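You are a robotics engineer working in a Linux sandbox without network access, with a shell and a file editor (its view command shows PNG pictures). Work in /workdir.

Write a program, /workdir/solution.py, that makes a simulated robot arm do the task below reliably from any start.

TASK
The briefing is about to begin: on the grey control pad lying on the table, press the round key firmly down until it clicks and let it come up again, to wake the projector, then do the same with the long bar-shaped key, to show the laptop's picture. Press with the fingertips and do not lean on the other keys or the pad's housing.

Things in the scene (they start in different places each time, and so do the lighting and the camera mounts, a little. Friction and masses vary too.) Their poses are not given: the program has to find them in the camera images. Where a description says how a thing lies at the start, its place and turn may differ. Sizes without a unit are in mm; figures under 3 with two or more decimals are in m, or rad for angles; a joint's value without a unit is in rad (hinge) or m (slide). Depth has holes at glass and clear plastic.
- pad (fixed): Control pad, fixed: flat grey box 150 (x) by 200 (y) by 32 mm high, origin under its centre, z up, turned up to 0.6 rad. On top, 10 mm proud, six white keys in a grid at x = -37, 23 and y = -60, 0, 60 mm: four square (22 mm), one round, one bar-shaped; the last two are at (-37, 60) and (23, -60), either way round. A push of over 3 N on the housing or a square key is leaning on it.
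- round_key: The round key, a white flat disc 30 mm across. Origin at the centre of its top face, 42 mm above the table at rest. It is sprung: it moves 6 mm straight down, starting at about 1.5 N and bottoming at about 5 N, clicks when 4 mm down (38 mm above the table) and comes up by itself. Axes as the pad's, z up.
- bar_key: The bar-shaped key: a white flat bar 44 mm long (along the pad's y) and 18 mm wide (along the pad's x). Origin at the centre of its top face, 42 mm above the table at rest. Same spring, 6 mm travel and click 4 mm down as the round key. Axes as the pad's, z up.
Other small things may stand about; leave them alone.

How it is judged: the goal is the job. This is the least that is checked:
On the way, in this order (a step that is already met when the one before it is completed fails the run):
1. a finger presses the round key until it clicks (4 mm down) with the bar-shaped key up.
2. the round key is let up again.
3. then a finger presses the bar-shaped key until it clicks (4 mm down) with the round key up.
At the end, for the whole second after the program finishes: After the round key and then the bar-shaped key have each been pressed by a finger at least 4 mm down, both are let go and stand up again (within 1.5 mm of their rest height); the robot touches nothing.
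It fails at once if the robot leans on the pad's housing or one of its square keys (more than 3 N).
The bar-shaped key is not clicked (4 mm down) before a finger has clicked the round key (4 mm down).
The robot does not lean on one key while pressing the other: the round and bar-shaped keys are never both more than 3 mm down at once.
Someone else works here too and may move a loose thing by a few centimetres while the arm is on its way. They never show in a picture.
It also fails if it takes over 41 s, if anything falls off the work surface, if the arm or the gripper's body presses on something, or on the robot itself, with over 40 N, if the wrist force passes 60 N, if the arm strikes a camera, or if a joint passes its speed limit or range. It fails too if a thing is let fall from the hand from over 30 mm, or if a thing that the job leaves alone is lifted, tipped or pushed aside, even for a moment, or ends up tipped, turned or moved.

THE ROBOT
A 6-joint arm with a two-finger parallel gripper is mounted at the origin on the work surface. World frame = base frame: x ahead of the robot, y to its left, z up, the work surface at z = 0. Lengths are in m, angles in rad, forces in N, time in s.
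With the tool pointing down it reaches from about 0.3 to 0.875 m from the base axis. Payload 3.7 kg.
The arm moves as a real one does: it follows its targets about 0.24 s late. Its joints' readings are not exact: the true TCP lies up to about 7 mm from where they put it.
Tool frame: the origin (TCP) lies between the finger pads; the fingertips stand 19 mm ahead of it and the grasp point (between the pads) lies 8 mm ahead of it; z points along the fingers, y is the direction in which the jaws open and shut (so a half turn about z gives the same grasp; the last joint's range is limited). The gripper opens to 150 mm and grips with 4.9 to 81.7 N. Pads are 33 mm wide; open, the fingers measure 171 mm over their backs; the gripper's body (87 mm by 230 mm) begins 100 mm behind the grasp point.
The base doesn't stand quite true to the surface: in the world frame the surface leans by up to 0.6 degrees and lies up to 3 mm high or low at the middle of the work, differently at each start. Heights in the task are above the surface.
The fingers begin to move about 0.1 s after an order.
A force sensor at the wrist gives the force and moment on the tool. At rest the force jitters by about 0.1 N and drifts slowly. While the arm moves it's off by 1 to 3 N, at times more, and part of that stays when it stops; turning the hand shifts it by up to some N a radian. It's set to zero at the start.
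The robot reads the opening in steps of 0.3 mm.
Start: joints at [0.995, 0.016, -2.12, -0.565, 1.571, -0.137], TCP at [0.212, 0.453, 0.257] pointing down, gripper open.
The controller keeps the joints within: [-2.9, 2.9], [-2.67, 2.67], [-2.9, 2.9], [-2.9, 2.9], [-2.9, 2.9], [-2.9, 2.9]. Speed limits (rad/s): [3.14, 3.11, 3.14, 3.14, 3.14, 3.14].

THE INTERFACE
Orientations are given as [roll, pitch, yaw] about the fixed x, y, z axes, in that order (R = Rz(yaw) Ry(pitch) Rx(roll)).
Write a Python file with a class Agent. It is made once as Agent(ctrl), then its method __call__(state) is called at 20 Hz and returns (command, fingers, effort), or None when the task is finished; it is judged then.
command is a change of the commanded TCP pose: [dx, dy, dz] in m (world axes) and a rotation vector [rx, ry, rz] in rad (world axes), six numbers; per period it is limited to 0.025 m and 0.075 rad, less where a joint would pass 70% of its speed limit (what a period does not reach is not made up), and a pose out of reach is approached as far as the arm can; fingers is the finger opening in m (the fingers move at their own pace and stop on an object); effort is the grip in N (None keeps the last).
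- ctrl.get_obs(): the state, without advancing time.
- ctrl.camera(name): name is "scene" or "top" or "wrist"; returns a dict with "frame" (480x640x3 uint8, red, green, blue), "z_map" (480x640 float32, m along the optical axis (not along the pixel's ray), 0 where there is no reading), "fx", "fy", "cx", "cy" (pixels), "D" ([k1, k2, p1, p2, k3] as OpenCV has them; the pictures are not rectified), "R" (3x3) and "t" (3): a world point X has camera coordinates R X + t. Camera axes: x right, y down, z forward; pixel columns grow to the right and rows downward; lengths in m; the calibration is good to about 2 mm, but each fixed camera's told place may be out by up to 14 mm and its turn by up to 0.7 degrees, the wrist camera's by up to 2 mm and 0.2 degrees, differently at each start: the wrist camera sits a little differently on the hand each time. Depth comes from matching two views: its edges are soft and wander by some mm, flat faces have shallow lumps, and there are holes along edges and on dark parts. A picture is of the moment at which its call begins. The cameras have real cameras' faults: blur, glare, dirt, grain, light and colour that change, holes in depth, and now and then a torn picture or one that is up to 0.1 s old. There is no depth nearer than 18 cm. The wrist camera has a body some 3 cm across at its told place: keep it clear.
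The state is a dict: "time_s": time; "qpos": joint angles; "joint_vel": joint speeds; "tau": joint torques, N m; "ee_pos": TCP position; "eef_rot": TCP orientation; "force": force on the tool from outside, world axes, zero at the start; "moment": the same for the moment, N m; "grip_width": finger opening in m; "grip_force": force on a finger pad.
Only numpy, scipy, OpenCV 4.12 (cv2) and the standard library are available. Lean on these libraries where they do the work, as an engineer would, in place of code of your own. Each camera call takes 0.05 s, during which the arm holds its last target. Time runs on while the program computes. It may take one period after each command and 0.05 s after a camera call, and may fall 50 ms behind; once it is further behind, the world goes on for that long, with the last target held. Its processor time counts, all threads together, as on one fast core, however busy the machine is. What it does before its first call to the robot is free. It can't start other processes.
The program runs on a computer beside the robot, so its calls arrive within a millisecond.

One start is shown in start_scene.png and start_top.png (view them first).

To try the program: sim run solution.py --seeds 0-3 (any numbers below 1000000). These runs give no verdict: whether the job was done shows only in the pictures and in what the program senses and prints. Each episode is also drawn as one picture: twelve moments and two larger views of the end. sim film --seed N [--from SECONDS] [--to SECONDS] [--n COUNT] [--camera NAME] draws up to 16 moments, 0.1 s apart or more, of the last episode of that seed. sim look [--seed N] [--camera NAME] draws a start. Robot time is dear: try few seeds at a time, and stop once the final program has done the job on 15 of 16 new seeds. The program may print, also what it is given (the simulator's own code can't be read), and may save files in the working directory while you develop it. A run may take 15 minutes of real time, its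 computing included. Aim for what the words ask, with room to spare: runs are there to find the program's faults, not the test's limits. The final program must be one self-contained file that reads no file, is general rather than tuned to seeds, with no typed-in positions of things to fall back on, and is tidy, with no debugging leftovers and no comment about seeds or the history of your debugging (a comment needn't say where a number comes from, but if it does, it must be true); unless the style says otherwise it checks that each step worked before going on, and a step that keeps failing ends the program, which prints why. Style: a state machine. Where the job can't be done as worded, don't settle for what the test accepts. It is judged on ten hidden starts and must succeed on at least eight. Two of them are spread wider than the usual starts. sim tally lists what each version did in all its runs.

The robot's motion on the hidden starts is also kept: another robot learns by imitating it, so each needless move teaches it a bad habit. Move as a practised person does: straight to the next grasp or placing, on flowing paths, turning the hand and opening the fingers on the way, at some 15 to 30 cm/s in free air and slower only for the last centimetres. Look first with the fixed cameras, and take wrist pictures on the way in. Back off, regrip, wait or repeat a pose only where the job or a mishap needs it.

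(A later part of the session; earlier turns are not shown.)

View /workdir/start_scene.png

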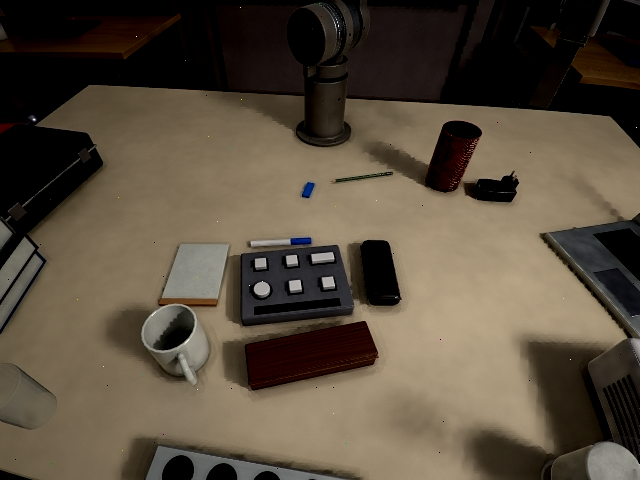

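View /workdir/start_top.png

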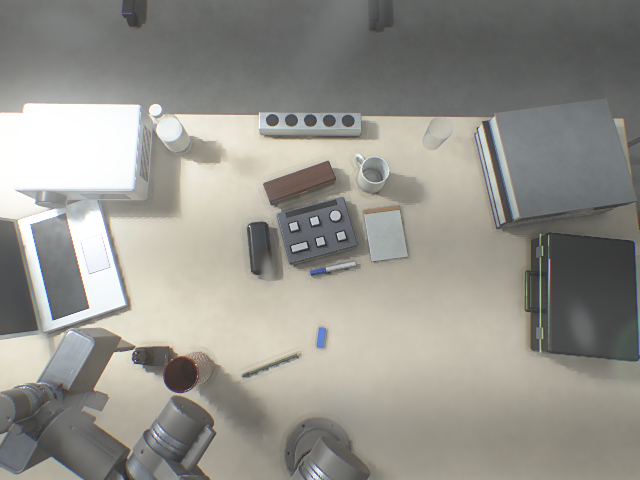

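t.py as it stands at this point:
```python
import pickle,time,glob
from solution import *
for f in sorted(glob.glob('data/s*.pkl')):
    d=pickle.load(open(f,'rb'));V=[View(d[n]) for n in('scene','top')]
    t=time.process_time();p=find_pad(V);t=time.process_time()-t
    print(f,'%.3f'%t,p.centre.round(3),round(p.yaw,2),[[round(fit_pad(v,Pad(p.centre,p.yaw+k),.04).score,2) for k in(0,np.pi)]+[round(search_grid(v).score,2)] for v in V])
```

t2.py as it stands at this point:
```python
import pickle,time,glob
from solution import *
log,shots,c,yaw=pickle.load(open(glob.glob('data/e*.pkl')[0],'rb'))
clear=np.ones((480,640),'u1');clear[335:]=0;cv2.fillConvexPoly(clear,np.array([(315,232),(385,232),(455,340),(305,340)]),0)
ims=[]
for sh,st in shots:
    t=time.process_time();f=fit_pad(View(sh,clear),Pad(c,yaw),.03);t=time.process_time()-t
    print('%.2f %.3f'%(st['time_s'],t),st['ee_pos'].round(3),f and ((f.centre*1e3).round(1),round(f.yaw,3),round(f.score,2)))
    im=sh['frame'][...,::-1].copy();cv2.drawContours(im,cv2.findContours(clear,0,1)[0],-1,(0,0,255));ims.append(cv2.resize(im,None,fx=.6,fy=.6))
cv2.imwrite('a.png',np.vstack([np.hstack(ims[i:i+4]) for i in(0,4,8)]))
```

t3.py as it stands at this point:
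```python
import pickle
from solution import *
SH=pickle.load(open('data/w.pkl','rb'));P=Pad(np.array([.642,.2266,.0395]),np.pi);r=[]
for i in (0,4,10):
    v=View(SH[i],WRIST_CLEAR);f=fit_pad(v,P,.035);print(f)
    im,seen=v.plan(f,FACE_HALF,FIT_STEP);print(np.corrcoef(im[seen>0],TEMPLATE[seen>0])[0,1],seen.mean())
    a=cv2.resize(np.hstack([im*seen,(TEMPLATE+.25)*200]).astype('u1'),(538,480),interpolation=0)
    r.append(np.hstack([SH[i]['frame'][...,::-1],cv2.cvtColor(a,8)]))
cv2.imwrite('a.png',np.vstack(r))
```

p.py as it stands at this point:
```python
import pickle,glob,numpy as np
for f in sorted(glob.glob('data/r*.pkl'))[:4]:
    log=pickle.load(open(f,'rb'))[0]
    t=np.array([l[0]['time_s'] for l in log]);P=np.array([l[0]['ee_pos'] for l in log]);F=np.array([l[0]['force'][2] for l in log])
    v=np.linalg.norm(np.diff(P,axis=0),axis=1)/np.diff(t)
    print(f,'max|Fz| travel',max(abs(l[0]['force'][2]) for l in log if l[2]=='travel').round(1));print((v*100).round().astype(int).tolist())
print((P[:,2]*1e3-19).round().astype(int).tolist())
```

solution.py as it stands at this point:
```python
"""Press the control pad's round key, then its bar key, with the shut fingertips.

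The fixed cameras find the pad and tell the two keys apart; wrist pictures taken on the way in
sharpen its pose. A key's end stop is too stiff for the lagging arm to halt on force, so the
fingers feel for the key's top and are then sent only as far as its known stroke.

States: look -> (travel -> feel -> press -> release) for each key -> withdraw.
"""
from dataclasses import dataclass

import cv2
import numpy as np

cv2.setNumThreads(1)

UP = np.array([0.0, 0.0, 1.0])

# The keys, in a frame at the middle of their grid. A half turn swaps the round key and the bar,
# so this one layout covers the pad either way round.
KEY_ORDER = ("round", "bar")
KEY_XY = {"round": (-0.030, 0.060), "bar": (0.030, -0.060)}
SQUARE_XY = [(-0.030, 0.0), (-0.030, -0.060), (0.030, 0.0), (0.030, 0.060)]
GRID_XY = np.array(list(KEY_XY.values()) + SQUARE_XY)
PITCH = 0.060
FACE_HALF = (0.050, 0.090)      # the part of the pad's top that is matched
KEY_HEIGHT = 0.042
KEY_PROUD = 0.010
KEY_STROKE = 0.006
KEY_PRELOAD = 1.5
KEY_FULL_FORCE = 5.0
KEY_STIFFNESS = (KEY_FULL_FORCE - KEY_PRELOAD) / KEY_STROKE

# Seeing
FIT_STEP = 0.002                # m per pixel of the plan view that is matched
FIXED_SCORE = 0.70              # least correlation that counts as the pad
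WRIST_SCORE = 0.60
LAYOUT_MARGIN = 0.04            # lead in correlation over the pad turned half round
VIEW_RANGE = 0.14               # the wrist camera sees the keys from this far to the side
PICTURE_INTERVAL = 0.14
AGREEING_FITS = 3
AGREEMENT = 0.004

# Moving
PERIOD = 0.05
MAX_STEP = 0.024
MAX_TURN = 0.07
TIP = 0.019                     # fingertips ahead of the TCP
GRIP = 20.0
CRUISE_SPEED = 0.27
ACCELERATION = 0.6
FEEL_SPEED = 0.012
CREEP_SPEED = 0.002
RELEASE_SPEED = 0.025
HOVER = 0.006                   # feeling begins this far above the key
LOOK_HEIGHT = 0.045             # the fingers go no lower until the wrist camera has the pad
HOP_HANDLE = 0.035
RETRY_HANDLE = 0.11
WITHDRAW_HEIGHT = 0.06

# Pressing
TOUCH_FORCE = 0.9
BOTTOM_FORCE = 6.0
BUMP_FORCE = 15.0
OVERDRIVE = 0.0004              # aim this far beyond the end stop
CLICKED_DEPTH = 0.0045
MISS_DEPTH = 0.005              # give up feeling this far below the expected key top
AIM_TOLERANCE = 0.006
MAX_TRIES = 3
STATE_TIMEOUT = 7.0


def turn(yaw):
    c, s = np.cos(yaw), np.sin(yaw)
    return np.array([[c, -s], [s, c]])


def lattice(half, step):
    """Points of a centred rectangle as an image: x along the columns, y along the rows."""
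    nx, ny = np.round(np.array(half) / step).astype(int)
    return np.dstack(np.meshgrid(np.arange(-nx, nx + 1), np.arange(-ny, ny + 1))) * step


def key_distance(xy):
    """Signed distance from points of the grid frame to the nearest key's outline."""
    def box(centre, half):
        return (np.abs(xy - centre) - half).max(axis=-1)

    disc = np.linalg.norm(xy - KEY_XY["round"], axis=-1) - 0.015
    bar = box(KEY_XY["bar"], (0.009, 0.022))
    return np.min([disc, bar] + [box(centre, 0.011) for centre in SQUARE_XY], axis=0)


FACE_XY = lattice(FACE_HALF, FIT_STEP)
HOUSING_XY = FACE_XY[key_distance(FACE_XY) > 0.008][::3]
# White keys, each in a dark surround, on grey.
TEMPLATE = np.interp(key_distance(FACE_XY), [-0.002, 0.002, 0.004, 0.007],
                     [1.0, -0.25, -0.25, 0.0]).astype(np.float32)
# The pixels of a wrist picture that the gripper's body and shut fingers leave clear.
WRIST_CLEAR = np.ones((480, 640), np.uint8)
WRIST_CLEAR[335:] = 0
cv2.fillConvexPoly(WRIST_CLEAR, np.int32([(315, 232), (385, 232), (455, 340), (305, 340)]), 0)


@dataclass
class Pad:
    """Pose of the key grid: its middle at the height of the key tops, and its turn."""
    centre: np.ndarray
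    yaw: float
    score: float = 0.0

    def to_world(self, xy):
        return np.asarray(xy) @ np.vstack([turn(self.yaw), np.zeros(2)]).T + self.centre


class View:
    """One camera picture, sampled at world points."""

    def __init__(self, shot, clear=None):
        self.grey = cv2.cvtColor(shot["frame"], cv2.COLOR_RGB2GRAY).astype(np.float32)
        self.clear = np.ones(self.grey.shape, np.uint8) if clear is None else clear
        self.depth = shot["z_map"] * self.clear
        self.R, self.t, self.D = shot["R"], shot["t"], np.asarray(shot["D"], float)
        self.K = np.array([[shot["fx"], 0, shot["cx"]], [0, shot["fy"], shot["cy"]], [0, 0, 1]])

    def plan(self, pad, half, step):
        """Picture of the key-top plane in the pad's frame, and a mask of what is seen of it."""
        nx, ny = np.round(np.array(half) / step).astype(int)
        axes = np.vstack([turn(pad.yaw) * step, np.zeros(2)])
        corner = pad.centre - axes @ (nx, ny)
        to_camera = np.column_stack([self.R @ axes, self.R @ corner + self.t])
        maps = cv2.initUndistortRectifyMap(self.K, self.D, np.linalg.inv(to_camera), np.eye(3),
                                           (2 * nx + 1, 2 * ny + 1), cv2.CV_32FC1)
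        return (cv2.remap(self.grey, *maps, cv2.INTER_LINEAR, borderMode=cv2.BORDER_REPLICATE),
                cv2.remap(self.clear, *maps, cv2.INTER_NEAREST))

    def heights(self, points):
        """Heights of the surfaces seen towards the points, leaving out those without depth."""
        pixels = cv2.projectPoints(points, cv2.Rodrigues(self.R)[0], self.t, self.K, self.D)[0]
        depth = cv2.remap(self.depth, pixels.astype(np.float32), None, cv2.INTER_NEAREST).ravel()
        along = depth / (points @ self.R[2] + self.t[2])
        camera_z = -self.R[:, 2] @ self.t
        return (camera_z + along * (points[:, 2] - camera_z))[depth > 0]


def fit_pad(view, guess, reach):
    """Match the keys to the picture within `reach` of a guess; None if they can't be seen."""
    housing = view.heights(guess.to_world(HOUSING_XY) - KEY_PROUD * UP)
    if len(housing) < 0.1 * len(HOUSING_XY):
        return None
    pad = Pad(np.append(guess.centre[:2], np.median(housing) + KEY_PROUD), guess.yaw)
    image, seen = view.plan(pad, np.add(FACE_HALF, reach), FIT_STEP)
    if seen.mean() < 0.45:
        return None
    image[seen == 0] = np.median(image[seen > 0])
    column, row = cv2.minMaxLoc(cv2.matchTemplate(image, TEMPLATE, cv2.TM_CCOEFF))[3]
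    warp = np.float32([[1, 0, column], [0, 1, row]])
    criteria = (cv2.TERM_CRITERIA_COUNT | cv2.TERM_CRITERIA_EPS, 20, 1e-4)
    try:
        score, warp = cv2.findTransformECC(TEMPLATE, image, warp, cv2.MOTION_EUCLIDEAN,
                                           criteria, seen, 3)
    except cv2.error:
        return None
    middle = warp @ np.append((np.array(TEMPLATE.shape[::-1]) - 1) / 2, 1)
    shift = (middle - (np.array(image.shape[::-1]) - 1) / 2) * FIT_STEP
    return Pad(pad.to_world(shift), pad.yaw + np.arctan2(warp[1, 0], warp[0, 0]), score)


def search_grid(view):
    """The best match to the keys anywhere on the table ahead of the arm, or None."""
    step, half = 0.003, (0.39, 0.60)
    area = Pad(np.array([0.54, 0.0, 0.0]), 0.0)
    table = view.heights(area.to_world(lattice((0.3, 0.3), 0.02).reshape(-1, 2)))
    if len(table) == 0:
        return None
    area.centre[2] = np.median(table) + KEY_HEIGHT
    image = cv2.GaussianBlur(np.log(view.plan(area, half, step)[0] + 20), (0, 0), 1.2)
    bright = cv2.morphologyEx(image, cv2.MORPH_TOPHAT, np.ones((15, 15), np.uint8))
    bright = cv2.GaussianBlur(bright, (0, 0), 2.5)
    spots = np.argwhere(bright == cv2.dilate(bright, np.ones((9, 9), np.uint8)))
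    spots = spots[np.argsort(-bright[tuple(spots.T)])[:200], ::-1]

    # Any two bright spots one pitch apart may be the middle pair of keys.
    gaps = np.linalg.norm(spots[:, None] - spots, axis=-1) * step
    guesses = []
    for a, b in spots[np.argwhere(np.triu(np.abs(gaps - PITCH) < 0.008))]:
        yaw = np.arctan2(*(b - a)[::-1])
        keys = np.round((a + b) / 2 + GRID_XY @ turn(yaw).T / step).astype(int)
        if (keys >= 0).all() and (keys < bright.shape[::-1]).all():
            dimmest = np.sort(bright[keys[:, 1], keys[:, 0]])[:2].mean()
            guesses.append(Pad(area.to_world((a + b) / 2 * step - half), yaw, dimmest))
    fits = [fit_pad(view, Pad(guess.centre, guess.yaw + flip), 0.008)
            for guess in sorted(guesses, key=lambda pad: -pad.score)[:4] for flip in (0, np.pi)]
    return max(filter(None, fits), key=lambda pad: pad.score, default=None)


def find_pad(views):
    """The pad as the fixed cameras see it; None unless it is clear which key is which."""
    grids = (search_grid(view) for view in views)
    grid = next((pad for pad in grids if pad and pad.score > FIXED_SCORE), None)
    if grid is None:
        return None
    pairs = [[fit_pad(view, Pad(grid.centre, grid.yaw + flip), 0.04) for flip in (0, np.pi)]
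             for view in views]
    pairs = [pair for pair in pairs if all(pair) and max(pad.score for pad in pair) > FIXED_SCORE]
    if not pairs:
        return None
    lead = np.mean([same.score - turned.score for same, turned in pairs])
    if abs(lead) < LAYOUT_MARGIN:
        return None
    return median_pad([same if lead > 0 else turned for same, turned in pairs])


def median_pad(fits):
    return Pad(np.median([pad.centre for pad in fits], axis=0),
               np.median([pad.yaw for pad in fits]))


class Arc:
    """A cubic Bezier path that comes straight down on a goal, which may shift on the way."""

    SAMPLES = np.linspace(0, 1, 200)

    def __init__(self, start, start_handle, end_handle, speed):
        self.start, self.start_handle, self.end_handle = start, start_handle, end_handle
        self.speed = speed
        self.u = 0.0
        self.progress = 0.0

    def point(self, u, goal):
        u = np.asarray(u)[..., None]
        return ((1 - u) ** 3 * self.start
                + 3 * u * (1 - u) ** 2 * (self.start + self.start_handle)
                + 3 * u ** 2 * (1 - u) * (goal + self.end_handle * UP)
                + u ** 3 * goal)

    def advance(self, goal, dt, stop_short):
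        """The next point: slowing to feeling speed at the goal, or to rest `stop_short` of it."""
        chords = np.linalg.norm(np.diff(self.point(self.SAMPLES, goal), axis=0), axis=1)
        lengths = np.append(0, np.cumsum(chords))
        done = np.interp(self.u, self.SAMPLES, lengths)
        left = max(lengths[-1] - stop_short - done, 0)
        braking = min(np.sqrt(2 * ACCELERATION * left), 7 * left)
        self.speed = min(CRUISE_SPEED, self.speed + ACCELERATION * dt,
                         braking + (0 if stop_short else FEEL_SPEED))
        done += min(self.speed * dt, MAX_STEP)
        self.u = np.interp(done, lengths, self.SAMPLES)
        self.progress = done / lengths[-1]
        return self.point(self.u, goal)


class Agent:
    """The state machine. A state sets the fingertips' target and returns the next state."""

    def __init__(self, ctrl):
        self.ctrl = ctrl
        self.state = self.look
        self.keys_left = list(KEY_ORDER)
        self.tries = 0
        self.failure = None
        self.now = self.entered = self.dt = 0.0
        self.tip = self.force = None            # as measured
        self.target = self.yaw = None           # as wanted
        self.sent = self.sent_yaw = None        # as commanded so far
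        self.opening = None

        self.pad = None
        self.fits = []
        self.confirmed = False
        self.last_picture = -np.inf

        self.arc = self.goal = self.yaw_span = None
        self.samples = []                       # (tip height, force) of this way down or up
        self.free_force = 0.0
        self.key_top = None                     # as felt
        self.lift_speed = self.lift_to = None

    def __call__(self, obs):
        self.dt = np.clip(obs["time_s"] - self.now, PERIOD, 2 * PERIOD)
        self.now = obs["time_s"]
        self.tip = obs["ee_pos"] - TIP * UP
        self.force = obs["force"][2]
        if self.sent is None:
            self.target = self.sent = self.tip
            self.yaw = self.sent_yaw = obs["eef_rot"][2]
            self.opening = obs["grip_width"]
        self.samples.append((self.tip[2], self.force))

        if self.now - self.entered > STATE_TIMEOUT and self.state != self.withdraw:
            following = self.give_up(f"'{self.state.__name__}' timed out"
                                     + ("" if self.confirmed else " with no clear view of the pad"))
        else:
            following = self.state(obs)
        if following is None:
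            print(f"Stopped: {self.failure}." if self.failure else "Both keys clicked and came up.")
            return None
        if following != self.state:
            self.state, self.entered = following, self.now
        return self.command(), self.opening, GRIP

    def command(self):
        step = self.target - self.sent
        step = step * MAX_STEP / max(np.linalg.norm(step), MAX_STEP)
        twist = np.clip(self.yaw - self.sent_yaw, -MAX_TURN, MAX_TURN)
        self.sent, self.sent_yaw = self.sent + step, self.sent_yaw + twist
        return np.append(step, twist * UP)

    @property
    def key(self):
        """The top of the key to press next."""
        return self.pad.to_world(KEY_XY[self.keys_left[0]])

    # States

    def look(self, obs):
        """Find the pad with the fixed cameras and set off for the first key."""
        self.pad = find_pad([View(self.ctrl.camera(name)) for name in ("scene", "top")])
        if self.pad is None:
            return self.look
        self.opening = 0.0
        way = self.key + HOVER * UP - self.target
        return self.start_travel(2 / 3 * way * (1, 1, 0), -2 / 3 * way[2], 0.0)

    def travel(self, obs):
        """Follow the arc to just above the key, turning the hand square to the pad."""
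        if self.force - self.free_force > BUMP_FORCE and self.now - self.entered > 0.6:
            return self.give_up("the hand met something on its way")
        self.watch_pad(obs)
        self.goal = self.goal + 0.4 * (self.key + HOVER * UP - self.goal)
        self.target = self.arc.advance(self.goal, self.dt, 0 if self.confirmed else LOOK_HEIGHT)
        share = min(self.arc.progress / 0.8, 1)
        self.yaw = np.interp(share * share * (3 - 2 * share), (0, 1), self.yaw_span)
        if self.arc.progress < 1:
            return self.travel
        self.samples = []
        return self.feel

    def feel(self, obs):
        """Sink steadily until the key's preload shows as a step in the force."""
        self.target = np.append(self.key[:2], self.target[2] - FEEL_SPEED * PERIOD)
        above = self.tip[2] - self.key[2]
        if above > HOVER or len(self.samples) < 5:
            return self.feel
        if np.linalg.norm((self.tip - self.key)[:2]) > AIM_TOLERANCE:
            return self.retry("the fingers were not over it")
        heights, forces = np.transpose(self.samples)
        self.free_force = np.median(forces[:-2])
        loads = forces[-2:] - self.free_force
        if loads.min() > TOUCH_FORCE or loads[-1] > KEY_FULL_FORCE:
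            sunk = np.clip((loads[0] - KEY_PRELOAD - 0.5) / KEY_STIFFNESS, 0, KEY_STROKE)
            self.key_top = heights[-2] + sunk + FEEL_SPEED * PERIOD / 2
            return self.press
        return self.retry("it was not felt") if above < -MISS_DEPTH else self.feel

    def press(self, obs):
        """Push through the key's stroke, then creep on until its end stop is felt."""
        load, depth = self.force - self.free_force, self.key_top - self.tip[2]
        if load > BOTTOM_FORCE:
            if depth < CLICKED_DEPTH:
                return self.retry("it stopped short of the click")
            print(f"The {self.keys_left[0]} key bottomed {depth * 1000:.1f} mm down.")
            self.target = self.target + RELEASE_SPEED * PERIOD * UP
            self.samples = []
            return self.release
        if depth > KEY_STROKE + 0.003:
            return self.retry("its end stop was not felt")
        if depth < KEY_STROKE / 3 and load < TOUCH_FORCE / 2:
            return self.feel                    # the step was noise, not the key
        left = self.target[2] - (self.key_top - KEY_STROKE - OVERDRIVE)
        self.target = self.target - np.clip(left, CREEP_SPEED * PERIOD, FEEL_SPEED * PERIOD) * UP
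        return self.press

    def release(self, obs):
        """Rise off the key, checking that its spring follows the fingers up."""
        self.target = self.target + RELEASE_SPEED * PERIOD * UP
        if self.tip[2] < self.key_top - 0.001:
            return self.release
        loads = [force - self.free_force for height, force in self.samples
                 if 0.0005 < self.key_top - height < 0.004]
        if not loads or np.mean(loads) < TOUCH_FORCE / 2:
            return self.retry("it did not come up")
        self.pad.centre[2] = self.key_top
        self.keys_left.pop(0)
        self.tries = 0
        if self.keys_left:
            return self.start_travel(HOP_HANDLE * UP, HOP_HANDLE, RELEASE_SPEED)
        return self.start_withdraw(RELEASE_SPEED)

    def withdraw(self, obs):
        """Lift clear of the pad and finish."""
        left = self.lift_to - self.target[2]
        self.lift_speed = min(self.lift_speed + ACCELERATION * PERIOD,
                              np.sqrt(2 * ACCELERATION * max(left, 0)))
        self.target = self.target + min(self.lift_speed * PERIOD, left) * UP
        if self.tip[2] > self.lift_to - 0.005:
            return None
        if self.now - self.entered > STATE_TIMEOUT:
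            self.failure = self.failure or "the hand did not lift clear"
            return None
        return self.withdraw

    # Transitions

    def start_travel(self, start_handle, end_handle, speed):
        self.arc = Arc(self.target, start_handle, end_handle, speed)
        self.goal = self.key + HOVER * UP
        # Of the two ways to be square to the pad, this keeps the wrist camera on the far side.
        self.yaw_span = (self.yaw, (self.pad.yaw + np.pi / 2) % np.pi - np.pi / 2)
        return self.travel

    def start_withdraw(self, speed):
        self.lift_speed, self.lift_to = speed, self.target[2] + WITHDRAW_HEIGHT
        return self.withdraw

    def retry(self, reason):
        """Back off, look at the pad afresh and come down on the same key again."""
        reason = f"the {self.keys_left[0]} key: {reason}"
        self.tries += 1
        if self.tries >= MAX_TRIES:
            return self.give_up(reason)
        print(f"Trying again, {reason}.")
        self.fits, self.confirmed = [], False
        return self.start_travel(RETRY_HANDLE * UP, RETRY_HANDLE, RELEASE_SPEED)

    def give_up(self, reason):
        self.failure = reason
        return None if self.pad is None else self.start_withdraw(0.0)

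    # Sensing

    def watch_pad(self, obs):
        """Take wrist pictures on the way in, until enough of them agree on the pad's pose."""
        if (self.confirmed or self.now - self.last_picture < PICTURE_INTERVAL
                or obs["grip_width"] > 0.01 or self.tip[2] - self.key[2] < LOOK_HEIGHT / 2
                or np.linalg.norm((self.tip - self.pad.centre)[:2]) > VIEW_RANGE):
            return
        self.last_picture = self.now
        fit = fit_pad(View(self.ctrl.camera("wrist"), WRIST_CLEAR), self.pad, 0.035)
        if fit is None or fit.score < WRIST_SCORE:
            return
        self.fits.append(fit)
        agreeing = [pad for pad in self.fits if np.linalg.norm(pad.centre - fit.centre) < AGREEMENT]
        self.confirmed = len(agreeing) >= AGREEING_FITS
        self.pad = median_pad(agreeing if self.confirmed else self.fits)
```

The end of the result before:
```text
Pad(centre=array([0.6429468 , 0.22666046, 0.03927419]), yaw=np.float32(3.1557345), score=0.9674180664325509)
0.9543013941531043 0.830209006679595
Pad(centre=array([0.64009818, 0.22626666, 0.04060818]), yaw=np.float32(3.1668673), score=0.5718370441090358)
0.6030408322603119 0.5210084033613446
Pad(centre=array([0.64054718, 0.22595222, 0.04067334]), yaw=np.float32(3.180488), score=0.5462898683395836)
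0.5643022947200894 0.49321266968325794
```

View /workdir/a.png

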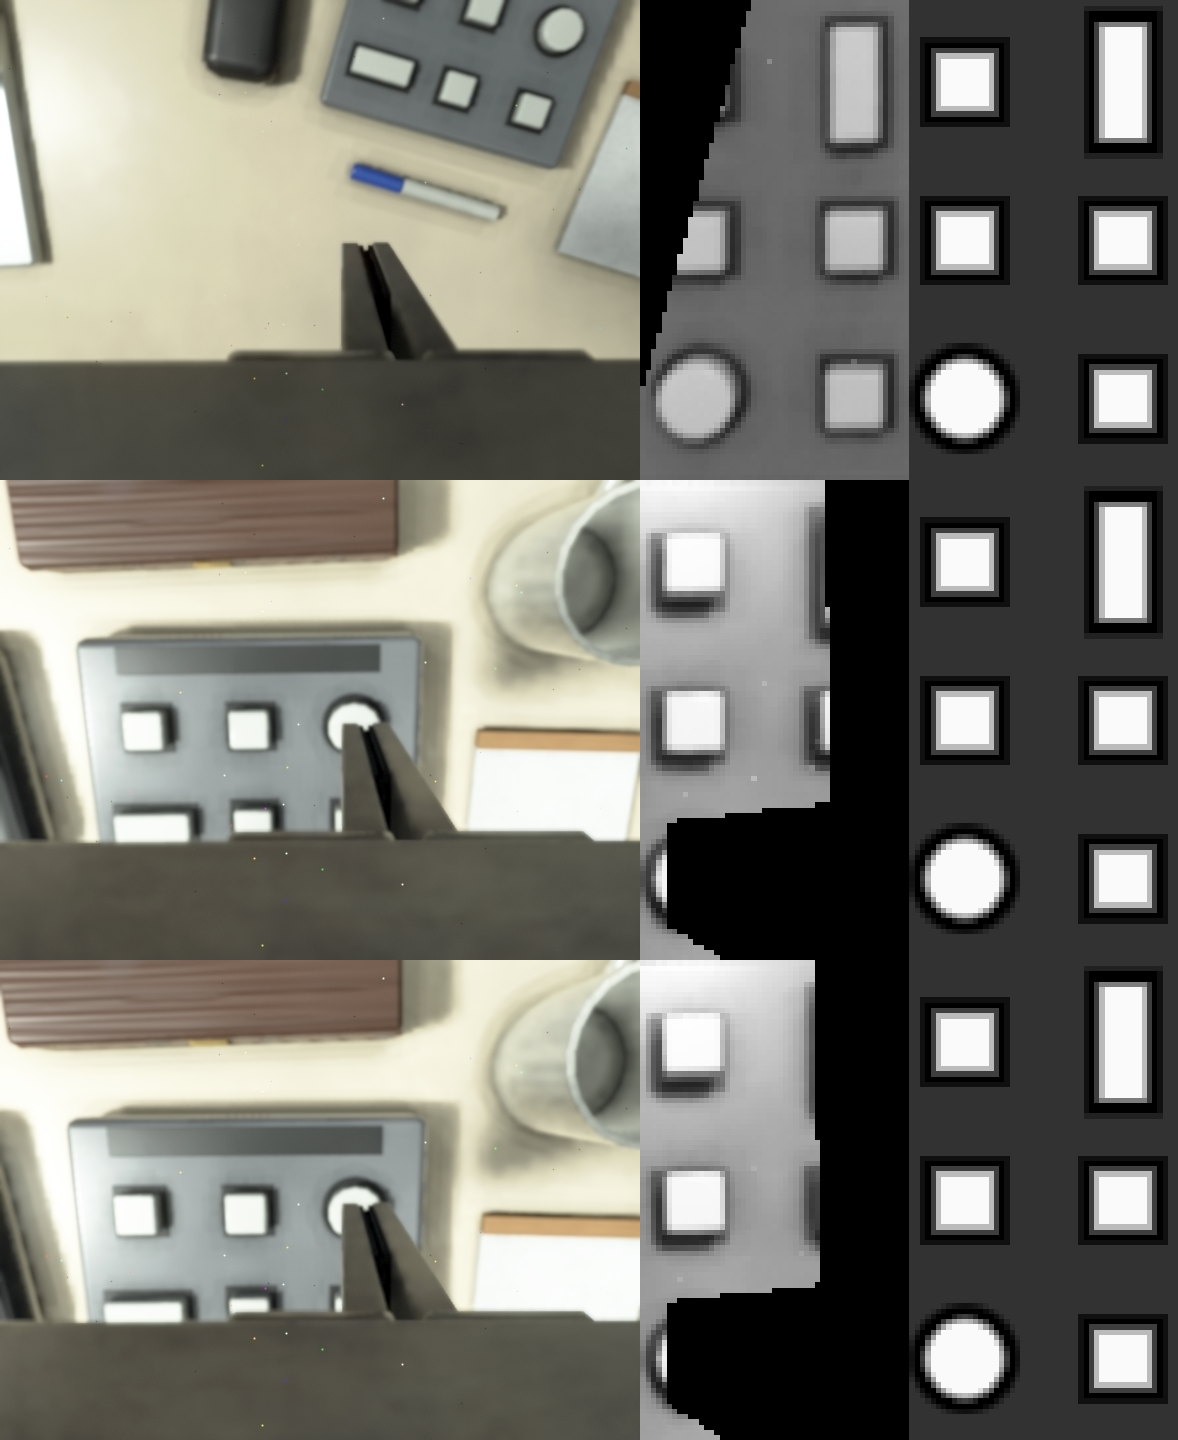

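```bash
cd /workdir; python3 - <<'E'
s=open('solution.py').read()
def rep(a,b):
    global s
    assert s.count(a)==1,a
    s=s.replace(a,b)
rep('''FACE_XY = lattice''','''def remove_shading(image, seen):
    """The picture less its slow changes of brightness, such as glare; zero where unseen."""
    weight = seen.astype(np.float32)
    shading = (cv2.GaussianBlur(image * weight, (0, 0), 8)
               / (cv2.GaussianBlur(weight, (0, 0), 8) + 1e-6))
    return (image - shading) * weight


FACE_XY = lattice''')
rep('''.astype(np.float32)
# The pixels''','''.astype(np.float32)
TEMPLATE = remove_shading(TEMPLATE, np.ones_like(TEMPLATE))
# The pixels''')
rep('''    image[seen == 0] = np.median(image[seen > 0])
''','''    # Whatever lies beside the pad must not count as its shading.
    image = remove_shading(image, seen)
''')
rep('''    # Whatever lies beside the pad must not count as its shading.
''','')
rep("VIEW_RANGE = 0.14 ","VIEW_RANGE = 0.18 ")
rep("AGREEING_FITS = 3\n","MAX_PICTURES = 14\nAGREEING_FITS = 3\n")
rep("RETRY_HANDLE = 0.11\n","RETRY_HANDLE = 0.15\nRETRY_LOOK_HEIGHT = 0.10\n")
rep("TOUCH_FORCE = 0.9\n","SETTLED_HEIGHT = 0.009          # above this, braking still shows in the force\nFOLLOW_FORCE = 0.5              # least push of a key that is coming up\n")
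rep('''class Arc:''','''def fit_spring(samples):
    """Fit a key's force curve to (height, force) samples of a descent.

    Returns the height of the key's top, which is below the samples if it hasn't been met,
    and the force read in free air.
    """
    heights, forces = np.transpose(samples)
    tops = np.arange(heights.min() - 0.0001, heights[1], 0.0001)
    depths = tops[:, None] - heights
    free = forces - np.where(depths > 0, KEY_PRELOAD + KEY_STIFFNESS * depths, 0)
    best = np.argmin(free.var(axis=1))
    return tops[best], free[best].mean()


class Arc:''')
rep('''        self.watch_pad(obs)
''','''        if not self.confirmed and self.pictures >= MAX_PICTURES:
            return self.retry("the wrist camera had no clear view of it")
        self.watch_pad(obs)
''')
rep('''        self.target = self.arc.advance(self.goal, self.dt, 0 if self.confirmed else LOOK_HEIGHT)
''','''        look_height = RETRY_LOOK_HEIGHT if self.tries else LOOK_HEIGHT
        self.target = self.arc.advance(self.goal, self.dt, 0 if self.confirmed else look_height)
''')
rep('''            following = self.give_up(f"'{self.state.__name__}' timed out"
                                     + ("" if self.confirmed else " with no clear view of the pad"))
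''','''            following = self.give_up(f"'{self.state.__name__}' timed out" if self.pad
                                     else "the fixed cameras did not find the pad")
''')
rep("        self.confirmed = False\n","        self.pictures = 0\n        self.confirmed = False\n")
rep("self.fits, self.confirmed = [], False","self.fits, self.pictures, self.confirmed = [], 0, False")
rep("        self.last_picture = self.now\n","        self.last_picture = self.now\n        self.pictures += 1\n")
rep("self.pad, 0.035)","self.pad, 0.03)")
a=s.index("        above = self.tip[2] - self.key[2]");b=s.index("    def press(")
s=s[:a]+'''        above = self.tip[2] - self.key[2]
        if above > SETTLED_HEIGHT:
            self.samples = []
        if len(self.samples) < 4:
            return self.feel
        if np.linalg.norm((self.tip - self.key)[:2]) > AIM_TOLERANCE:
            return self.retry("the fingers were not over it")
        self.key_top, self.free_force = fit_spring(self.samples)
        if self.key_top > self.samples[-2][0]:
            return self.press
        return self.retry("it was not felt") if above < -MISS_DEPTH else self.feel

'''+s[b:]
rep('''        if depth < KEY_STROKE / 3 and load < TOUCH_FORCE / 2:
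            return self.feel                    # the step was noise, not the key
''','''        self.key_top, self.free_force = fit_spring(self.samples)
        if self.key_top < self.tip[2]:
            return self.feel                    # the step was noise, not the key
''')
rep("np.mean(loads) < TOUCH_FORCE / 2","np.mean(loads) < FOLLOW_FORCE")
open('solution.py','w').write(s)
E
python3 t.py; python3 t2.py; python3 t3.py; python3 - <<'E'
import pickle,glob
from solution import *
log=pickle.load(open(glob.glob('data/r*.pkl')[0],'rb'))[0];S=[]
for o,p,a in log:
    z=o['ee_pos'][2]-TIP
    if o['time_s']<4.2 and z<.0485:
        S.append((z,o['force'][2]))
        if len(S)>3: t,b=fit_spring(S);print('%.1f top %.1f b %.2f'%(z*1e3,t*1e3,b))
E
```

```text
data/s0.pkl 0.191 [ 0.579 -0.094  0.042] 3.24 [[0.93, 0.76, 0.94], [0.94, 0.74, 0.95]]
data/s1.pkl 0.143 [ 0.523 -0.001  0.043] 2.66 [[0.94, 0.77, 0.94], [0.95, 0.74, 0.96]]
data/s2.pkl 0.148 [0.535 0.033 0.053] 2.56 [[0.94, 0.78, 0.94], [0.93, 0.74, 0.93]]
data/s3.pkl 0.150 [0.488 0.212 0.037] 3.68 [[0.91, 0.75, 0.92], [0.93, 0.73, 0.93]]
data/s4.pkl 0.134 [0.532 0.158 0.041] 6.03 [[0.93, 0.74, 0.93], [0.94, 0.73, 0.95]]
data/s5.pkl 0.142 [ 0.572 -0.024  0.044] 2.64 [[0.94, 0.78, 0.95], [0.96, 0.75, 0.97]]
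1.65 0.008 [0.426 0.141 0.242] None
1.80 0.015 [0.456 0.094 0.235] (array([577.4, -82.9,  38. ]), np.float64(3.242), 0.95)
1.95 0.011 [0.482 0.056 0.228] (array([577.8, -83.1,  38. ]), np.float64(3.244), 0.93)
2.10 0.011 [0.508 0.017 0.219] (array([578.2, -83.9,  38.3]), np.float64(3.245), 0.94)
2.25 0.011 [ 0.534 -0.022  0.208] (array([578.4, -84.5,  38.5]), np.float64(3.246), 0.94)
2.40 0.010 [ 0.556 -0.056  0.195] (array([578.4, -84.7,  38.6]), np.float64(3.248), 0.93)
2.55 0.011 [ 0.573 -0.083  0.18 ] (array([578.4, -85. ,  39. ]), np.float64(3.25), 0.93)
2.70 0.010 [ 0.587 -0.104  0.166] (array([578.4, -85.3,  39.2]), np.float64(3.251), 0.92)
2.85 0.011 [ 0.597 -0.119  0.152] (array([578.4, -85.6,  39.4]), np.float64(3.253), 0.92)
3.00 0.011 [ 0.605 -0.13   0.138] (array([578.1, -85.6,  39.4]), np.float64(3.248), 0.9)
3.15 0.012 [ 0.61  -0.137  0.124] (array([578.2, -85.9,  39.6]), np.float64(3.248), 0.89)
3.30 0.011 [ 0.613 -0.141  0.112] (array([578.3, -86. ,  39.6]), np.float64(3.248), 0.85)
3.45 0.011 [ 0.614 -0.143  0.103] (array([578.1, -86.1,  39.5]), np.float64(3.246), 0.85)
3.60 0.011 [ 0.615 -0.144  0.097] (array([577.9, -86.1,  39.7]), np.float64(3.243), 0.86)
3.75 0.028 [ 0.615 -0.144  0.093] (array([577.9, -86.2,  39.7]), np.float64(3.245), 0.86)
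3.90 0.029 [ 0.615 -0.144  0.092] (array([577.9, -86.2,  39.6]), np.float64(3.246), 0.86)
4.05 0.029 [ 0.615 -0.144  0.092] (array([577.9, -86.2,  39.6]), np.float64(3.246), 0.86)
4.20 0.029 [ 0.615 -0.144  0.092] (array([577.9, -86.2,  39.7]), np.float64(3.245), 0.86)
Pad(centre=array([0.6428964 , 0.22669854, 0.03927419]), yaw=np.float32(3.1558034), score=0.9669309495433793)
0.9560836726996863 0.8306399482870072
Pad(centre=array([0.64034746, 0.22626839, 0.04060818]), yaw=np.float32(3.1624668), score=0.7259072094156218)
0.6633951734818675 0.5248868778280543
Pad(centre=array([0.64032982, 0.22639237, 0.04067334]), yaw=np.float32(3.160233), score=0.7102424998958691)
0.6340880050419063 0.4953673777203189
45.4 top 45.3 b 0.36
44.6 top 44.5 b 0.33
43.8 top 43.7 b 0.33
43.1 top 43.0 b 0.29
42.4 top 42.3 b 0.27
41.8 top 41.7 b 0.20
41.5 top 41.6 b 0.18
41.2 top 41.5 b 0.15
41.0 top 41.5 b 0.12
40.9 top 41.6 b 0.09
40.7 top 41.5 b 0.09
40.6 top 41.6 b 0.09
40.4 top 41.5 b 0.10
40.3 top 41.6 b 0.07
40.1 top 41.5 b 0.07
40.0 top 41.5 b 0.06
39.9 top 41.5 b 0.07
```

```bash
cd /workdir; cat > inj.py <<'E'

_B=Agent
class Agent(_B):
    n=0
    def watch_pad(s,o):
        global WRIST_SCORE
        WRIST_SCORE = 2 if s.tries==0 and len(s.keys_left)==2 else .6
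        _B.watch_pad(s,o)
    def __call__(s,o):
        if s.keys_left==['bar'] and s.n==0: s.n=1; s.pad.centre[2]+=.009; print('inject: bar believed 9 mm high')
        return _B.__call__(s,o)
E
cat solution.py tail.py > dev.py; sim run dev.py --seeds 105-105 | cut -c1-700; cat solution.py tail.py inj.py > dev.py; sim run dev.py --seeds 105-105 | cut -c1-900
```

```text
seed 105: ran (9.86 s, 0.06 s of it while the program computed)
  peaks (forces smoothed over 0.04 s; joint_speed as a share of its limit): {'wrist_N': 11.22, 'joint_speed': 0.18}
  printed:
    The round key bottomed 6.0 mm down.
    The bar key bottomed 6.0 mm down.
    Both keys clicked and came up.
    fixed [0.91, 0.72, 0.94, 0.73] [637.7, 219.1, 58.8] wrist [] yaw 0.01
    travel@0.00 feel@2.91 press@3.66(top-pred 2.2 base 0.1) release@4.31(depth 6.0) travel@4.86(pk 8 back [3.7, 3.1, 2.3, 1.4]) feel@5.86 press@6.71(top-pred 0.4 base 0.1) release@7.31(depth 6.0) withdraw@7.81(pk 9 back [2.7, 2.2, 1.3])
seed 105 drawn, picture: /workdir/pics/film_33_105.png
1 run
seed 105: ran (14.66 s, 0.06 s of it while the program computed)
  peaks (forces smoothed over 0.04 s; joint_speed as a share of its limit): {'wrist_N': 11.75, 'joint_speed': 0.19}
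  printed:
    Trying again, the round key: the wrist camera had no clear view of it.
    The round key bottomed 6.2 mm down.
    inject: bar believed 9 mm high
    Trying again, the bar key: it was not felt.
    The bar key bottomed 5.9 mm down.
    Both keys clicked and came up.
    fixed [0.91, 0.72, 0.94, 0.73] [637.7, 219.1, 58.8] wrist [] yaw 0.02
    travel@0.00 feel@5.11 press@5.91(top-pred 1.0 base -0.2) release@6.51(depth 6.2) travel@7.01(pk 9 back [3.2, 2.6, 2.2]) feel@8.01 travel@9.26 feel@10.81 press@11.56(top-pred 1.8 base 0.1) release@12.11(depth 5.9) withdraw@12.61(pk 10 back [2.9, 2.4, 1.5])
seed 105 drawn, picture: /workdir/pics/film_34_105.png
1 run
```

```bash
cd /workdir; for r in 200-207 208-215; do sim run solution.py --seeds $r | grep -v printed | sed 's/(forces.*limit)//' | grep -v drawn | tr -s ' \n' ' ' | sed 's/seed /\nseed /g'; done; echo; python3 - <<'E'
import cv2,glob,numpy as np
f=[sorted(glob.glob(f'pics/film_*_{s}.png'))[-1] for s in range(200,216)]
I=[cv2.resize(cv2.imread(x)[675:],None,fx=.5,fy=.5,interpolation=cv2.INTER_AREA) for x in f]
cv2.imwrite('a.png',np.vstack([np.hstack(I[i:i+2]) for i in range(0,16,2)]))
E
```

View /workdir/a.png

```text

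seed 200: ran (10.32 s, 0.07 s of it while the program computed) peaks : {'wrist_N': 10.63, 'joint_speed': 0.23} The round key bottomed 5.8 mm down. The bar key bottomed 6.0 mm down. Both keys clicked and came up. 
seed 201: ran (10.03 s, 0.08 s of it while the program computed) peaks : {'wrist_N': 10.58, 'joint_speed': 0.2} The round key bottomed 5.9 mm down. The bar key bottomed 5.7 mm down. Both keys clicked and came up. 
seed 202: ran (10.77 s, 0.07 s of it while the program computed) peaks : {'wrist_N': 11.78, 'joint_speed': 0.21} The round key bottomed 5.9 mm down. The bar key bottomed 5.8 mm down. Both keys clicked and came up. 
seed 203: ran (9.45 s, 0.1 s of it while the program computed) peaks : {'wrist_N': 11.72, 'joint_speed': 0.23} The round key bottomed 5.9 mm down. The bar key bottomed 6.2 mm down. Both keys clicked and came up. 
seed 204: ran (9.78 s, 0.08 s of it while the program computed) peaks : {'wrist_N': 11.49, 'joint_speed': 0.22} The round key bottomed 5.8 mm down. The bar key bottomed 6.1 mm down. Both keys clicked and came up. 
seed 205: ran (10.07 s, 0.07 s of it while the program computed) peaks : {'wrist_N': 10.73, 'joint_speed': 0.23} The round key bottomed 5.8 mm down. The bar key bottomed 5.9 mm down. Both keys clicked and came up. 
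seed 206: ran (10.1 s, 0.05 s of it while the program computed) peaks : {'wrist_N': 12.36, 'joint_speed': 0.22} The round key bottomed 5.9 mm down. The bar key bottomed 6.0 mm down. Both keys clicked and came up. 
seed 207: ran (10.37 s, 0.07 s of it while the program computed) peaks : {'wrist_N': 12.73, 'joint_speed': 0.24} The round key bottomed 6.0 mm down. The bar key bottomed 5.8 mm down. Both keys clicked and came up. 8 run 
seed 208: ran (10.72 s, 0.07 s of it while the program computed) peaks : {'wrist_N': 10.25, 'joint_speed': 0.19} The round key bottomed 6.0 mm down. The bar key bottomed 6.0 mm down. Both keys clicked and came up. 
seed 209: ran (10.67 s, 0.07 s of it while the program computed) peaks : {'wrist_N': 11.1, 'joint_speed': 0.21} The round key bottomed 5.8 mm down. The bar key bottomed 5.8 mm down. Both keys clicked and came up. 
seed 210: ran (10.92 s, 0.07 s of it while the program computed) peaks : {'wrist_N': 10.88, 'joint_speed': 0.19} The round key bottomed 6.1 mm down. The bar key bottomed 5.8 mm down. Both keys clicked and came up. 
seed 211: ran (10.66 s, 0.06 s of it while the program computed) peaks : {'wrist_N': 9.11, 'joint_speed': 0.19} The round key bottomed 6.0 mm down. The bar key bottomed 6.1 mm down. Both keys clicked and came up. 
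seed 212: ran (10.47 s, 0.07 s of it while the program computed) peaks : {'wrist_N': 12.06, 'joint_speed': 0.19} The round key bottomed 5.9 mm down. The bar key bottomed 5.7 mm down. Both keys clicked and came up. 
seed 213: ran (10.2 s, 0.05 s of it while the program computed) peaks : {'wrist_N': 13.95, 'joint_speed': 0.19} The round key bottomed 5.8 mm down. The bar key bottomed 6.1 mm down. Both keys clicked and came up. 
seed 214: ran (10.32 s, 0.07 s of it while the program computed) peaks : {'wrist_N': 10.6, 'joint_speed': 0.21} The round key bottomed 5.8 mm down. The bar key bottomed 6.2 mm down. Both keys clicked and came up. 
seed 215: ran (10.02 s, 0.07 s of it while the program computed) peaks : {'wrist_N': 11.83, 'joint_speed': 0.21} The round key bottomed 5.7 mm down. The bar key bottomed 5.9 mm down. Both keys clicked and came up. 8 run
```

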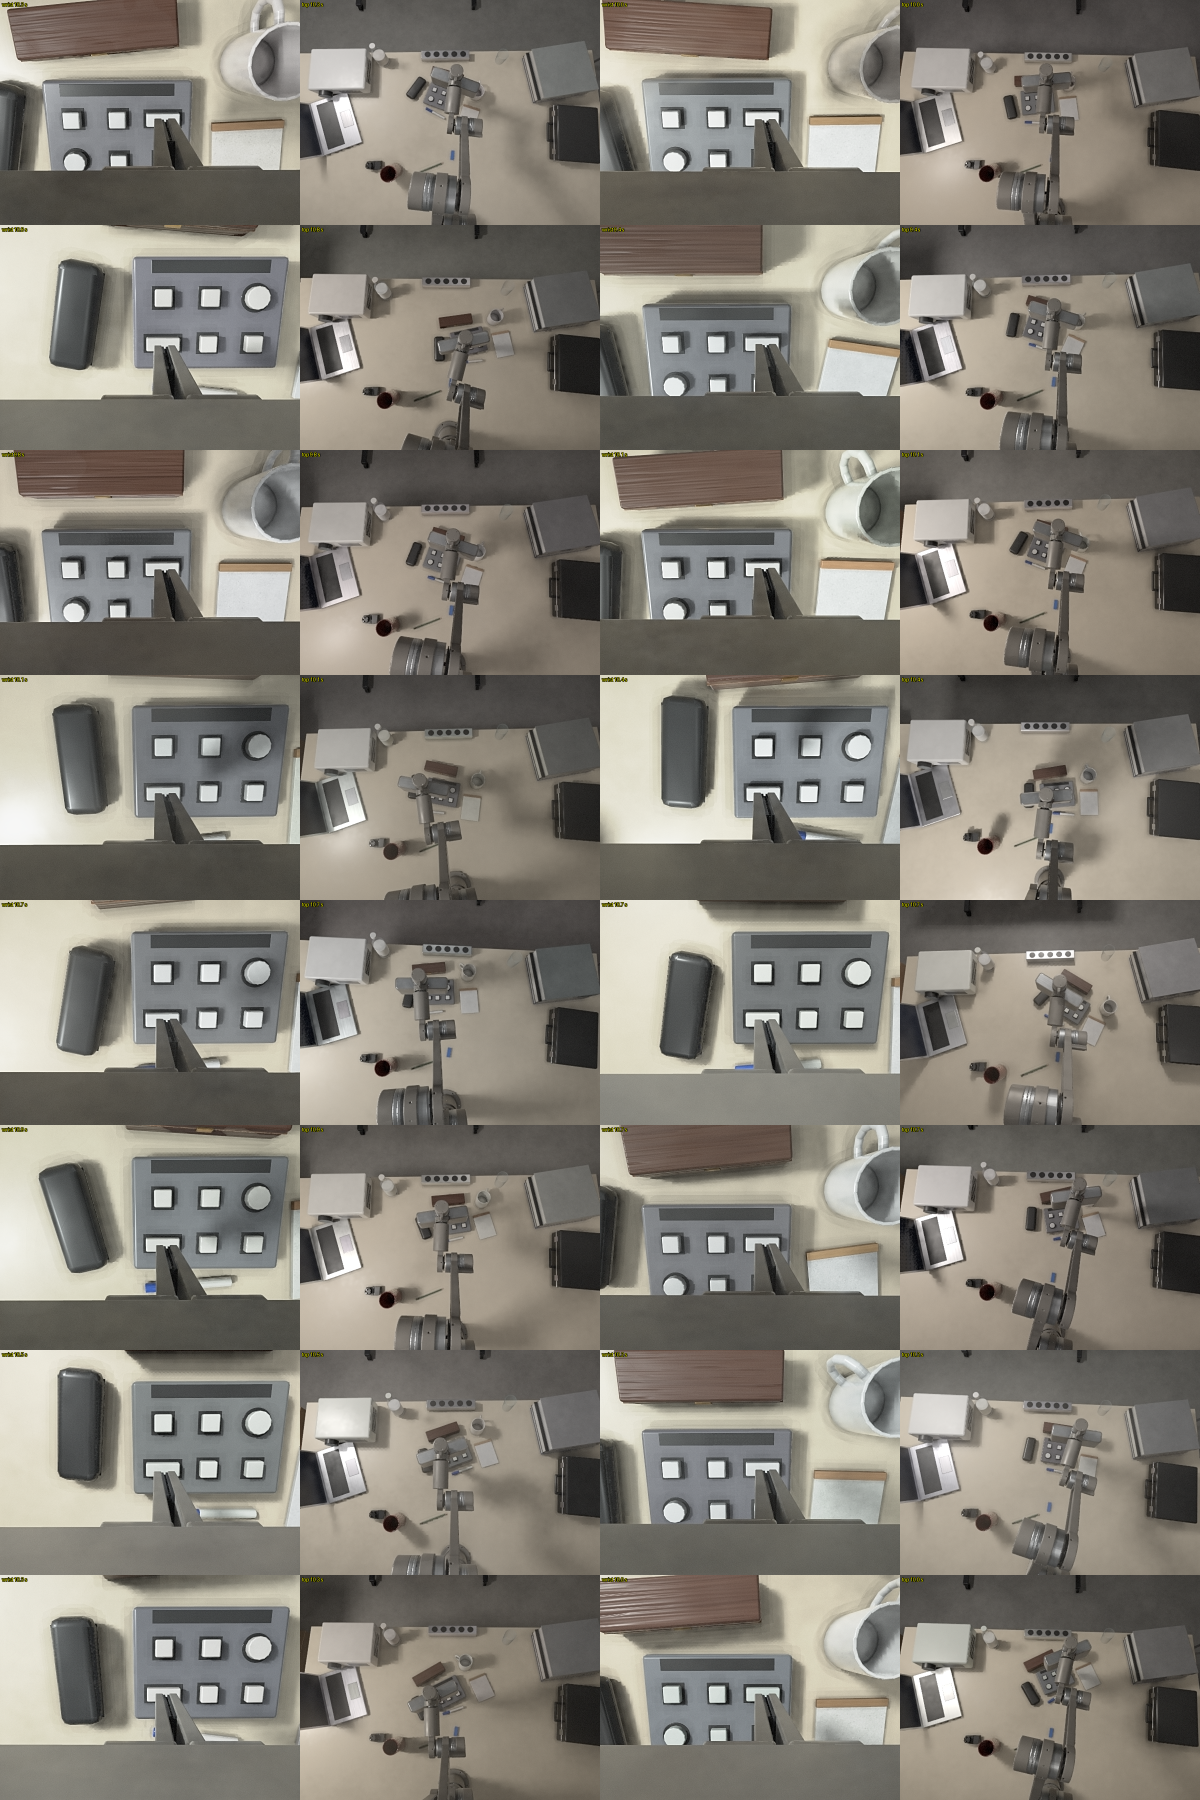

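```bash
cd /workdir; sim tally | cut -c1-220; sed -n '225,450p' solution.py; rm -rf data cap.py v.py v2.py t.py t2.py t3.py l.py p.py e.py exp.py vision.py dev.py inj.py tail.py a.png b.png __pycache__; ls
```

```text
version 1, cap.py: 6 runs, on seeds 0-5; peak wrist force 0 N, highest fall 0 mm, largest shift of a thing to be left alone 0 mm
version 2, e.py: 2 runs, on seeds 3-4; peak wrist force 60 N, highest fall 0 mm, largest shift of a thing to be left alone 0 mm
version 3, e.py: 1 runs, on seeds 3; peak wrist force 35 N, highest fall 0 mm, largest shift of a thing to be left alone 0 mm
version 4, dev.py: 4 runs, on seeds 0-3; peak wrist force 13 N, highest fall 0 mm, largest shift of a thing to be left alone 0 mm
version 5, dev.py: 2 runs, on seeds 5-6; peak wrist force 12 N, highest fall 0 mm, largest shift of a thing to be left alone 0 mm
version 6, solution.py: 16 runs, on seeds 100-115; peak wrist force 14 N, highest fall 0 mm, largest shift of a thing to be left alone 0 mm
version 7, dev.py: 1 runs, on seeds 105; peak wrist force 5 N, highest fall 0 mm, largest shift of a thing to be left alone 0 mm
version 8, dev.py: 1 runs, on seeds 105; peak wrist force 11 N, highest fall 0 mm, largest shift of a thing to be left alone 0 mm
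version 9, dev.py: 1 runs, on seeds 105; peak wrist force 12 N, highest fall 0 mm, largest shift of a thing to be left alone 0 mm
version 10, solution.py as it stands: 16 runs, on seeds 200-215; peak wrist force 14 N, highest fall 0 mm, largest shift of a thing to be left alone 0 mm
def median_pad(fits):
    return Pad(np.median([pad.centre for pad in fits], axis=0),
               np.median([pad.yaw for pad in fits]))


def fit_spring(samples):
    """Fit a key's force curve to (height, force) samples of a descent.

    Returns the height of the key's top, which is below the samples if it hasn't been met,
    and the force read in free air.
    """
    heights, forces = np.transpose(samples)
    tops = np.arange(heights.min() - 0.0001, heights[1], 0.0001)
    depths = tops[:, None] - heights
    free = forces - np.where(depths > 0, KEY_PRELOAD + KEY_STIFFNESS * depths, 0)
    best = np.argmin(free.var(axis=1))
    return tops[best], free[best].mean()


class Arc:
    """A cubic Bezier path that comes straight down on a goal, which may shift on the way."""

    SAMPLES = np.linspace(0, 1, 200)

    def __init__(self, start, start_handle, end_handle, speed):
        self.start, self.start_handle, self.end_handle = start, start_handle, end_handle
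        self.speed = speed
        self.u = 0.0
        self.progress = 0.0

    def point(self, u, goal):
        u = np.asarray(u)[..., None]
        return ((1 - u) ** 3 * self.start
                + 3 * u * (1 - u) ** 2 * (self.start + self.start_handle)
                + 3 * u ** 2 * (1 - u) * (goal + self.end_handle * UP)
                + u ** 3 * goal)

    def advance(self, goal, dt, stop_short):
        """The next point: slowing to feeling speed at the goal, or to rest `stop_short` of it."""
        chords = np.linalg.norm(np.diff(self.point(self.SAMPLES, goal), axis=0), axis=1)
        lengths = np.append(0, np.cumsum(chords))
        done = np.interp(self.u, self.SAMPLES, lengths)
        left = max(lengths[-1] - stop_short - done, 0)
        braking = min(np.sqrt(2 * ACCELERATION * left), 7 * left)
        self.speed = min(CRUISE_SPEED, self.speed + ACCELERATION * dt,
                         braking + (0 if stop_short else FEEL_SPEED))
        done += min(self.speed * dt, MAX_STEP)
        self.u = np.interp(done, lengths, self.SAMPLES)
        self.progress = done / lengths[-1]
        return self.point(self.u, goal)


class Agent:
    """The state machine. A state sets the fingertips' target and returns the next state."""

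    def __init__(self, ctrl):
        self.ctrl = ctrl
        self.state = self.look
        self.keys_left = list(KEY_ORDER)
        self.tries = 0
        self.failure = None
        self.now = self.entered = self.dt = 0.0
        self.tip = self.force = None            # as measured
        self.target = self.yaw = None           # as wanted
        self.sent = self.sent_yaw = None        # as commanded so far
        self.opening = None

        self.pad = None
        self.fits = []
        self.pictures = 0
        self.confirmed = False
        self.last_picture = -np.inf

        self.arc = self.goal = self.yaw_span = None
        self.samples = []                       # (tip height, force) of this way down or up
        self.free_force = 0.0
        self.key_top = None                     # as felt
        self.lift_speed = self.lift_to = None

    def __call__(self, obs):
        self.dt = np.clip(obs["time_s"] - self.now, PERIOD, 2 * PERIOD)
        self.now = obs["time_s"]
        self.tip = obs["ee_pos"] - TIP * UP
        self.force = obs["force"][2]
        if self.sent is None:
            self.target = self.sent = self.tip
            self.yaw = self.sent_yaw = obs["eef_rot"][2]
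            self.opening = obs["grip_width"]
        self.samples.append((self.tip[2], self.force))

        if self.now - self.entered > STATE_TIMEOUT and self.state != self.withdraw:
            following = self.give_up(f"'{self.state.__name__}' timed out" if self.pad
                                     else "the fixed cameras did not find the pad")
        else:
            following = self.state(obs)
        if following is None:
            print(f"Stopped: {self.failure}." if self.failure else "Both keys clicked and came up.")
            return None
        if following != self.state:
            self.state, self.entered = following, self.now
        return self.command(), self.opening, GRIP

    def command(self):
        step = self.target - self.sent
        step = step * MAX_STEP / max(np.linalg.norm(step), MAX_STEP)
        twist = np.clip(self.yaw - self.sent_yaw, -MAX_TURN, MAX_TURN)
        self.sent, self.sent_yaw = self.sent + step, self.sent_yaw + twist
        return np.append(step, twist * UP)

    @property
    def key(self):
        """The top of the key to press next."""
        return self.pad.to_world(KEY_XY[self.keys_left[0]])

    # States

    def look(self, obs):
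        """Find the pad with the fixed cameras and set off for the first key."""
        self.pad = find_pad([View(self.ctrl.camera(name)) for name in ("scene", "top")])
        if self.pad is None:
            return self.look
        self.opening = 0.0
        way = self.key + HOVER * UP - self.target
        return self.start_travel(2 / 3 * way * (1, 1, 0), -2 / 3 * way[2], 0.0)

    def travel(self, obs):
        """Follow the arc to just above the key, turning the hand square to the pad."""
        if self.force - self.free_force > BUMP_FORCE and self.now - self.entered > 0.6:
            return self.give_up("the hand met something on its way")
        if not self.confirmed and self.pictures >= MAX_PICTURES:
            return self.retry("the wrist camera had no clear view of it")
        self.watch_pad(obs)
        self.goal = self.goal + 0.4 * (self.key + HOVER * UP - self.goal)
        look_height = RETRY_LOOK_HEIGHT if self.tries else LOOK_HEIGHT
        self.target = self.arc.advance(self.goal, self.dt, 0 if self.confirmed else look_height)
        share = min(self.arc.progress / 0.8, 1)
        self.yaw = np.interp(share * share * (3 - 2 * share), (0, 1), self.yaw_span)
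        if self.arc.progress < 1:
            return self.travel
        self.samples = []
        return self.feel

    def feel(self, obs):
        """Sink steadily until the key's preload shows as a step in the force."""
        self.target = np.append(self.key[:2], self.target[2] - FEEL_SPEED * PERIOD)
        above = self.tip[2] - self.key[2]
        if above > SETTLED_HEIGHT:
            self.samples = []
        if len(self.samples) < 4:
            return self.feel
        if np.linalg.norm((self.tip - self.key)[:2]) > AIM_TOLERANCE:
            return self.retry("the fingers were not over it")
        self.key_top, self.free_force = fit_spring(self.samples)
        if self.key_top > self.samples[-2][0]:
            return self.press
        return self.retry("it was not felt") if above < -MISS_DEPTH else self.feel

    def press(self, obs):
        """Push through the key's stroke, then creep on until its end stop is felt."""
        load, depth = self.force - self.free_force, self.key_top - self.tip[2]
        if load > BOTTOM_FORCE:
            if depth < CLICKED_DEPTH:
                return self.retry("it stopped short of the click")
            print(f"The {self.keys_left[0]} key bottomed {depth * 1000:.1f} mm down.")
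            self.target = self.target + RELEASE_SPEED * PERIOD * UP
            self.samples = []
            return self.release
        if depth > KEY_STROKE + 0.003:
            return self.retry("its end stop was not felt")
        self.key_top, self.free_force = fit_spring(self.samples)
        if self.key_top < self.tip[2]:
            return self.feel                    # the step was noise, not the key
        left = self.target[2] - (self.key_top - KEY_STROKE - OVERDRIVE)
        self.target = self.target - np.clip(left, CREEP_SPEED * PERIOD, FEEL_SPEED * PERIOD) * UP
        return self.press

    def release(self, obs):
        """Rise off the key, checking that its spring follows the fingers up."""
        self.target = self.target + RELEASE_SPEED * PERIOD * UP
        if self.tip[2] < self.key_top - 0.001:
            return self.release
        loads = [force - self.free_force for height, force in self.samples
                 if 0.0005 < self.key_top - height < 0.004]
        if not loads or np.mean(loads) < FOLLOW_FORCE:
            return self.retry("it did not come up")
        self.pad.centre[2] = self.key_top
        self.keys_left.pop(0)
        self.tries = 0
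        if self.keys_left:
            return self.start_travel(HOP_HANDLE * UP, HOP_HANDLE, RELEASE_SPEED)
        return self.start_withdraw(RELEASE_SPEED)

    def withdraw(self, obs):
        """Lift clear of the pad and finish."""
        left = self.lift_to - self.target[2]
        self.lift_speed = min(self.lift_speed + ACCELERATION * PERIOD,
                              np.sqrt(2 * ACCELERATION * max(left, 0)))
        self.target = self.target + min(self.lift_speed * PERIOD, left) * UP
        if self.tip[2] > self.lift_to - 0.005:
            return None
        if self.now - self.entered > STATE_TIMEOUT:
            self.failure = self.failure or "the hand did not lift clear"
            return None
        return self.withdraw

    # Transitions

    def start_travel(self, start_handle, end_handle, speed):
        self.arc = Arc(self.target, start_handle, end_handle, speed)
        self.goal = self.key + HOVER * UP
        # Of the two ways to be square to the pad, this keeps the wrist camera on the far side.
        self.yaw_span = (self.yaw, (self.pad.yaw + np.pi / 2) % np.pi - np.pi / 2)
        return self.travel

    def start_withdraw(self, speed):
        self.lift_speed, self.lift_to = speed, self.target[2] + WITHDRAW_HEIGHT
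        return self.withdraw

    def retry(self, reason):
        """Back off, look at the pad afresh and come down on the same key again."""
        reason = f"the {self.keys_left[0]} key: {reason}"
        self.tries += 1
        if self.tries >= MAX_TRIES:
            return self.give_up(reason)
        print(f"Trying again, {reason}.")
        self.fits, self.pictures, self.confirmed = [], 0, False
pics
solution.py
start_scene.png
start_top.png
```

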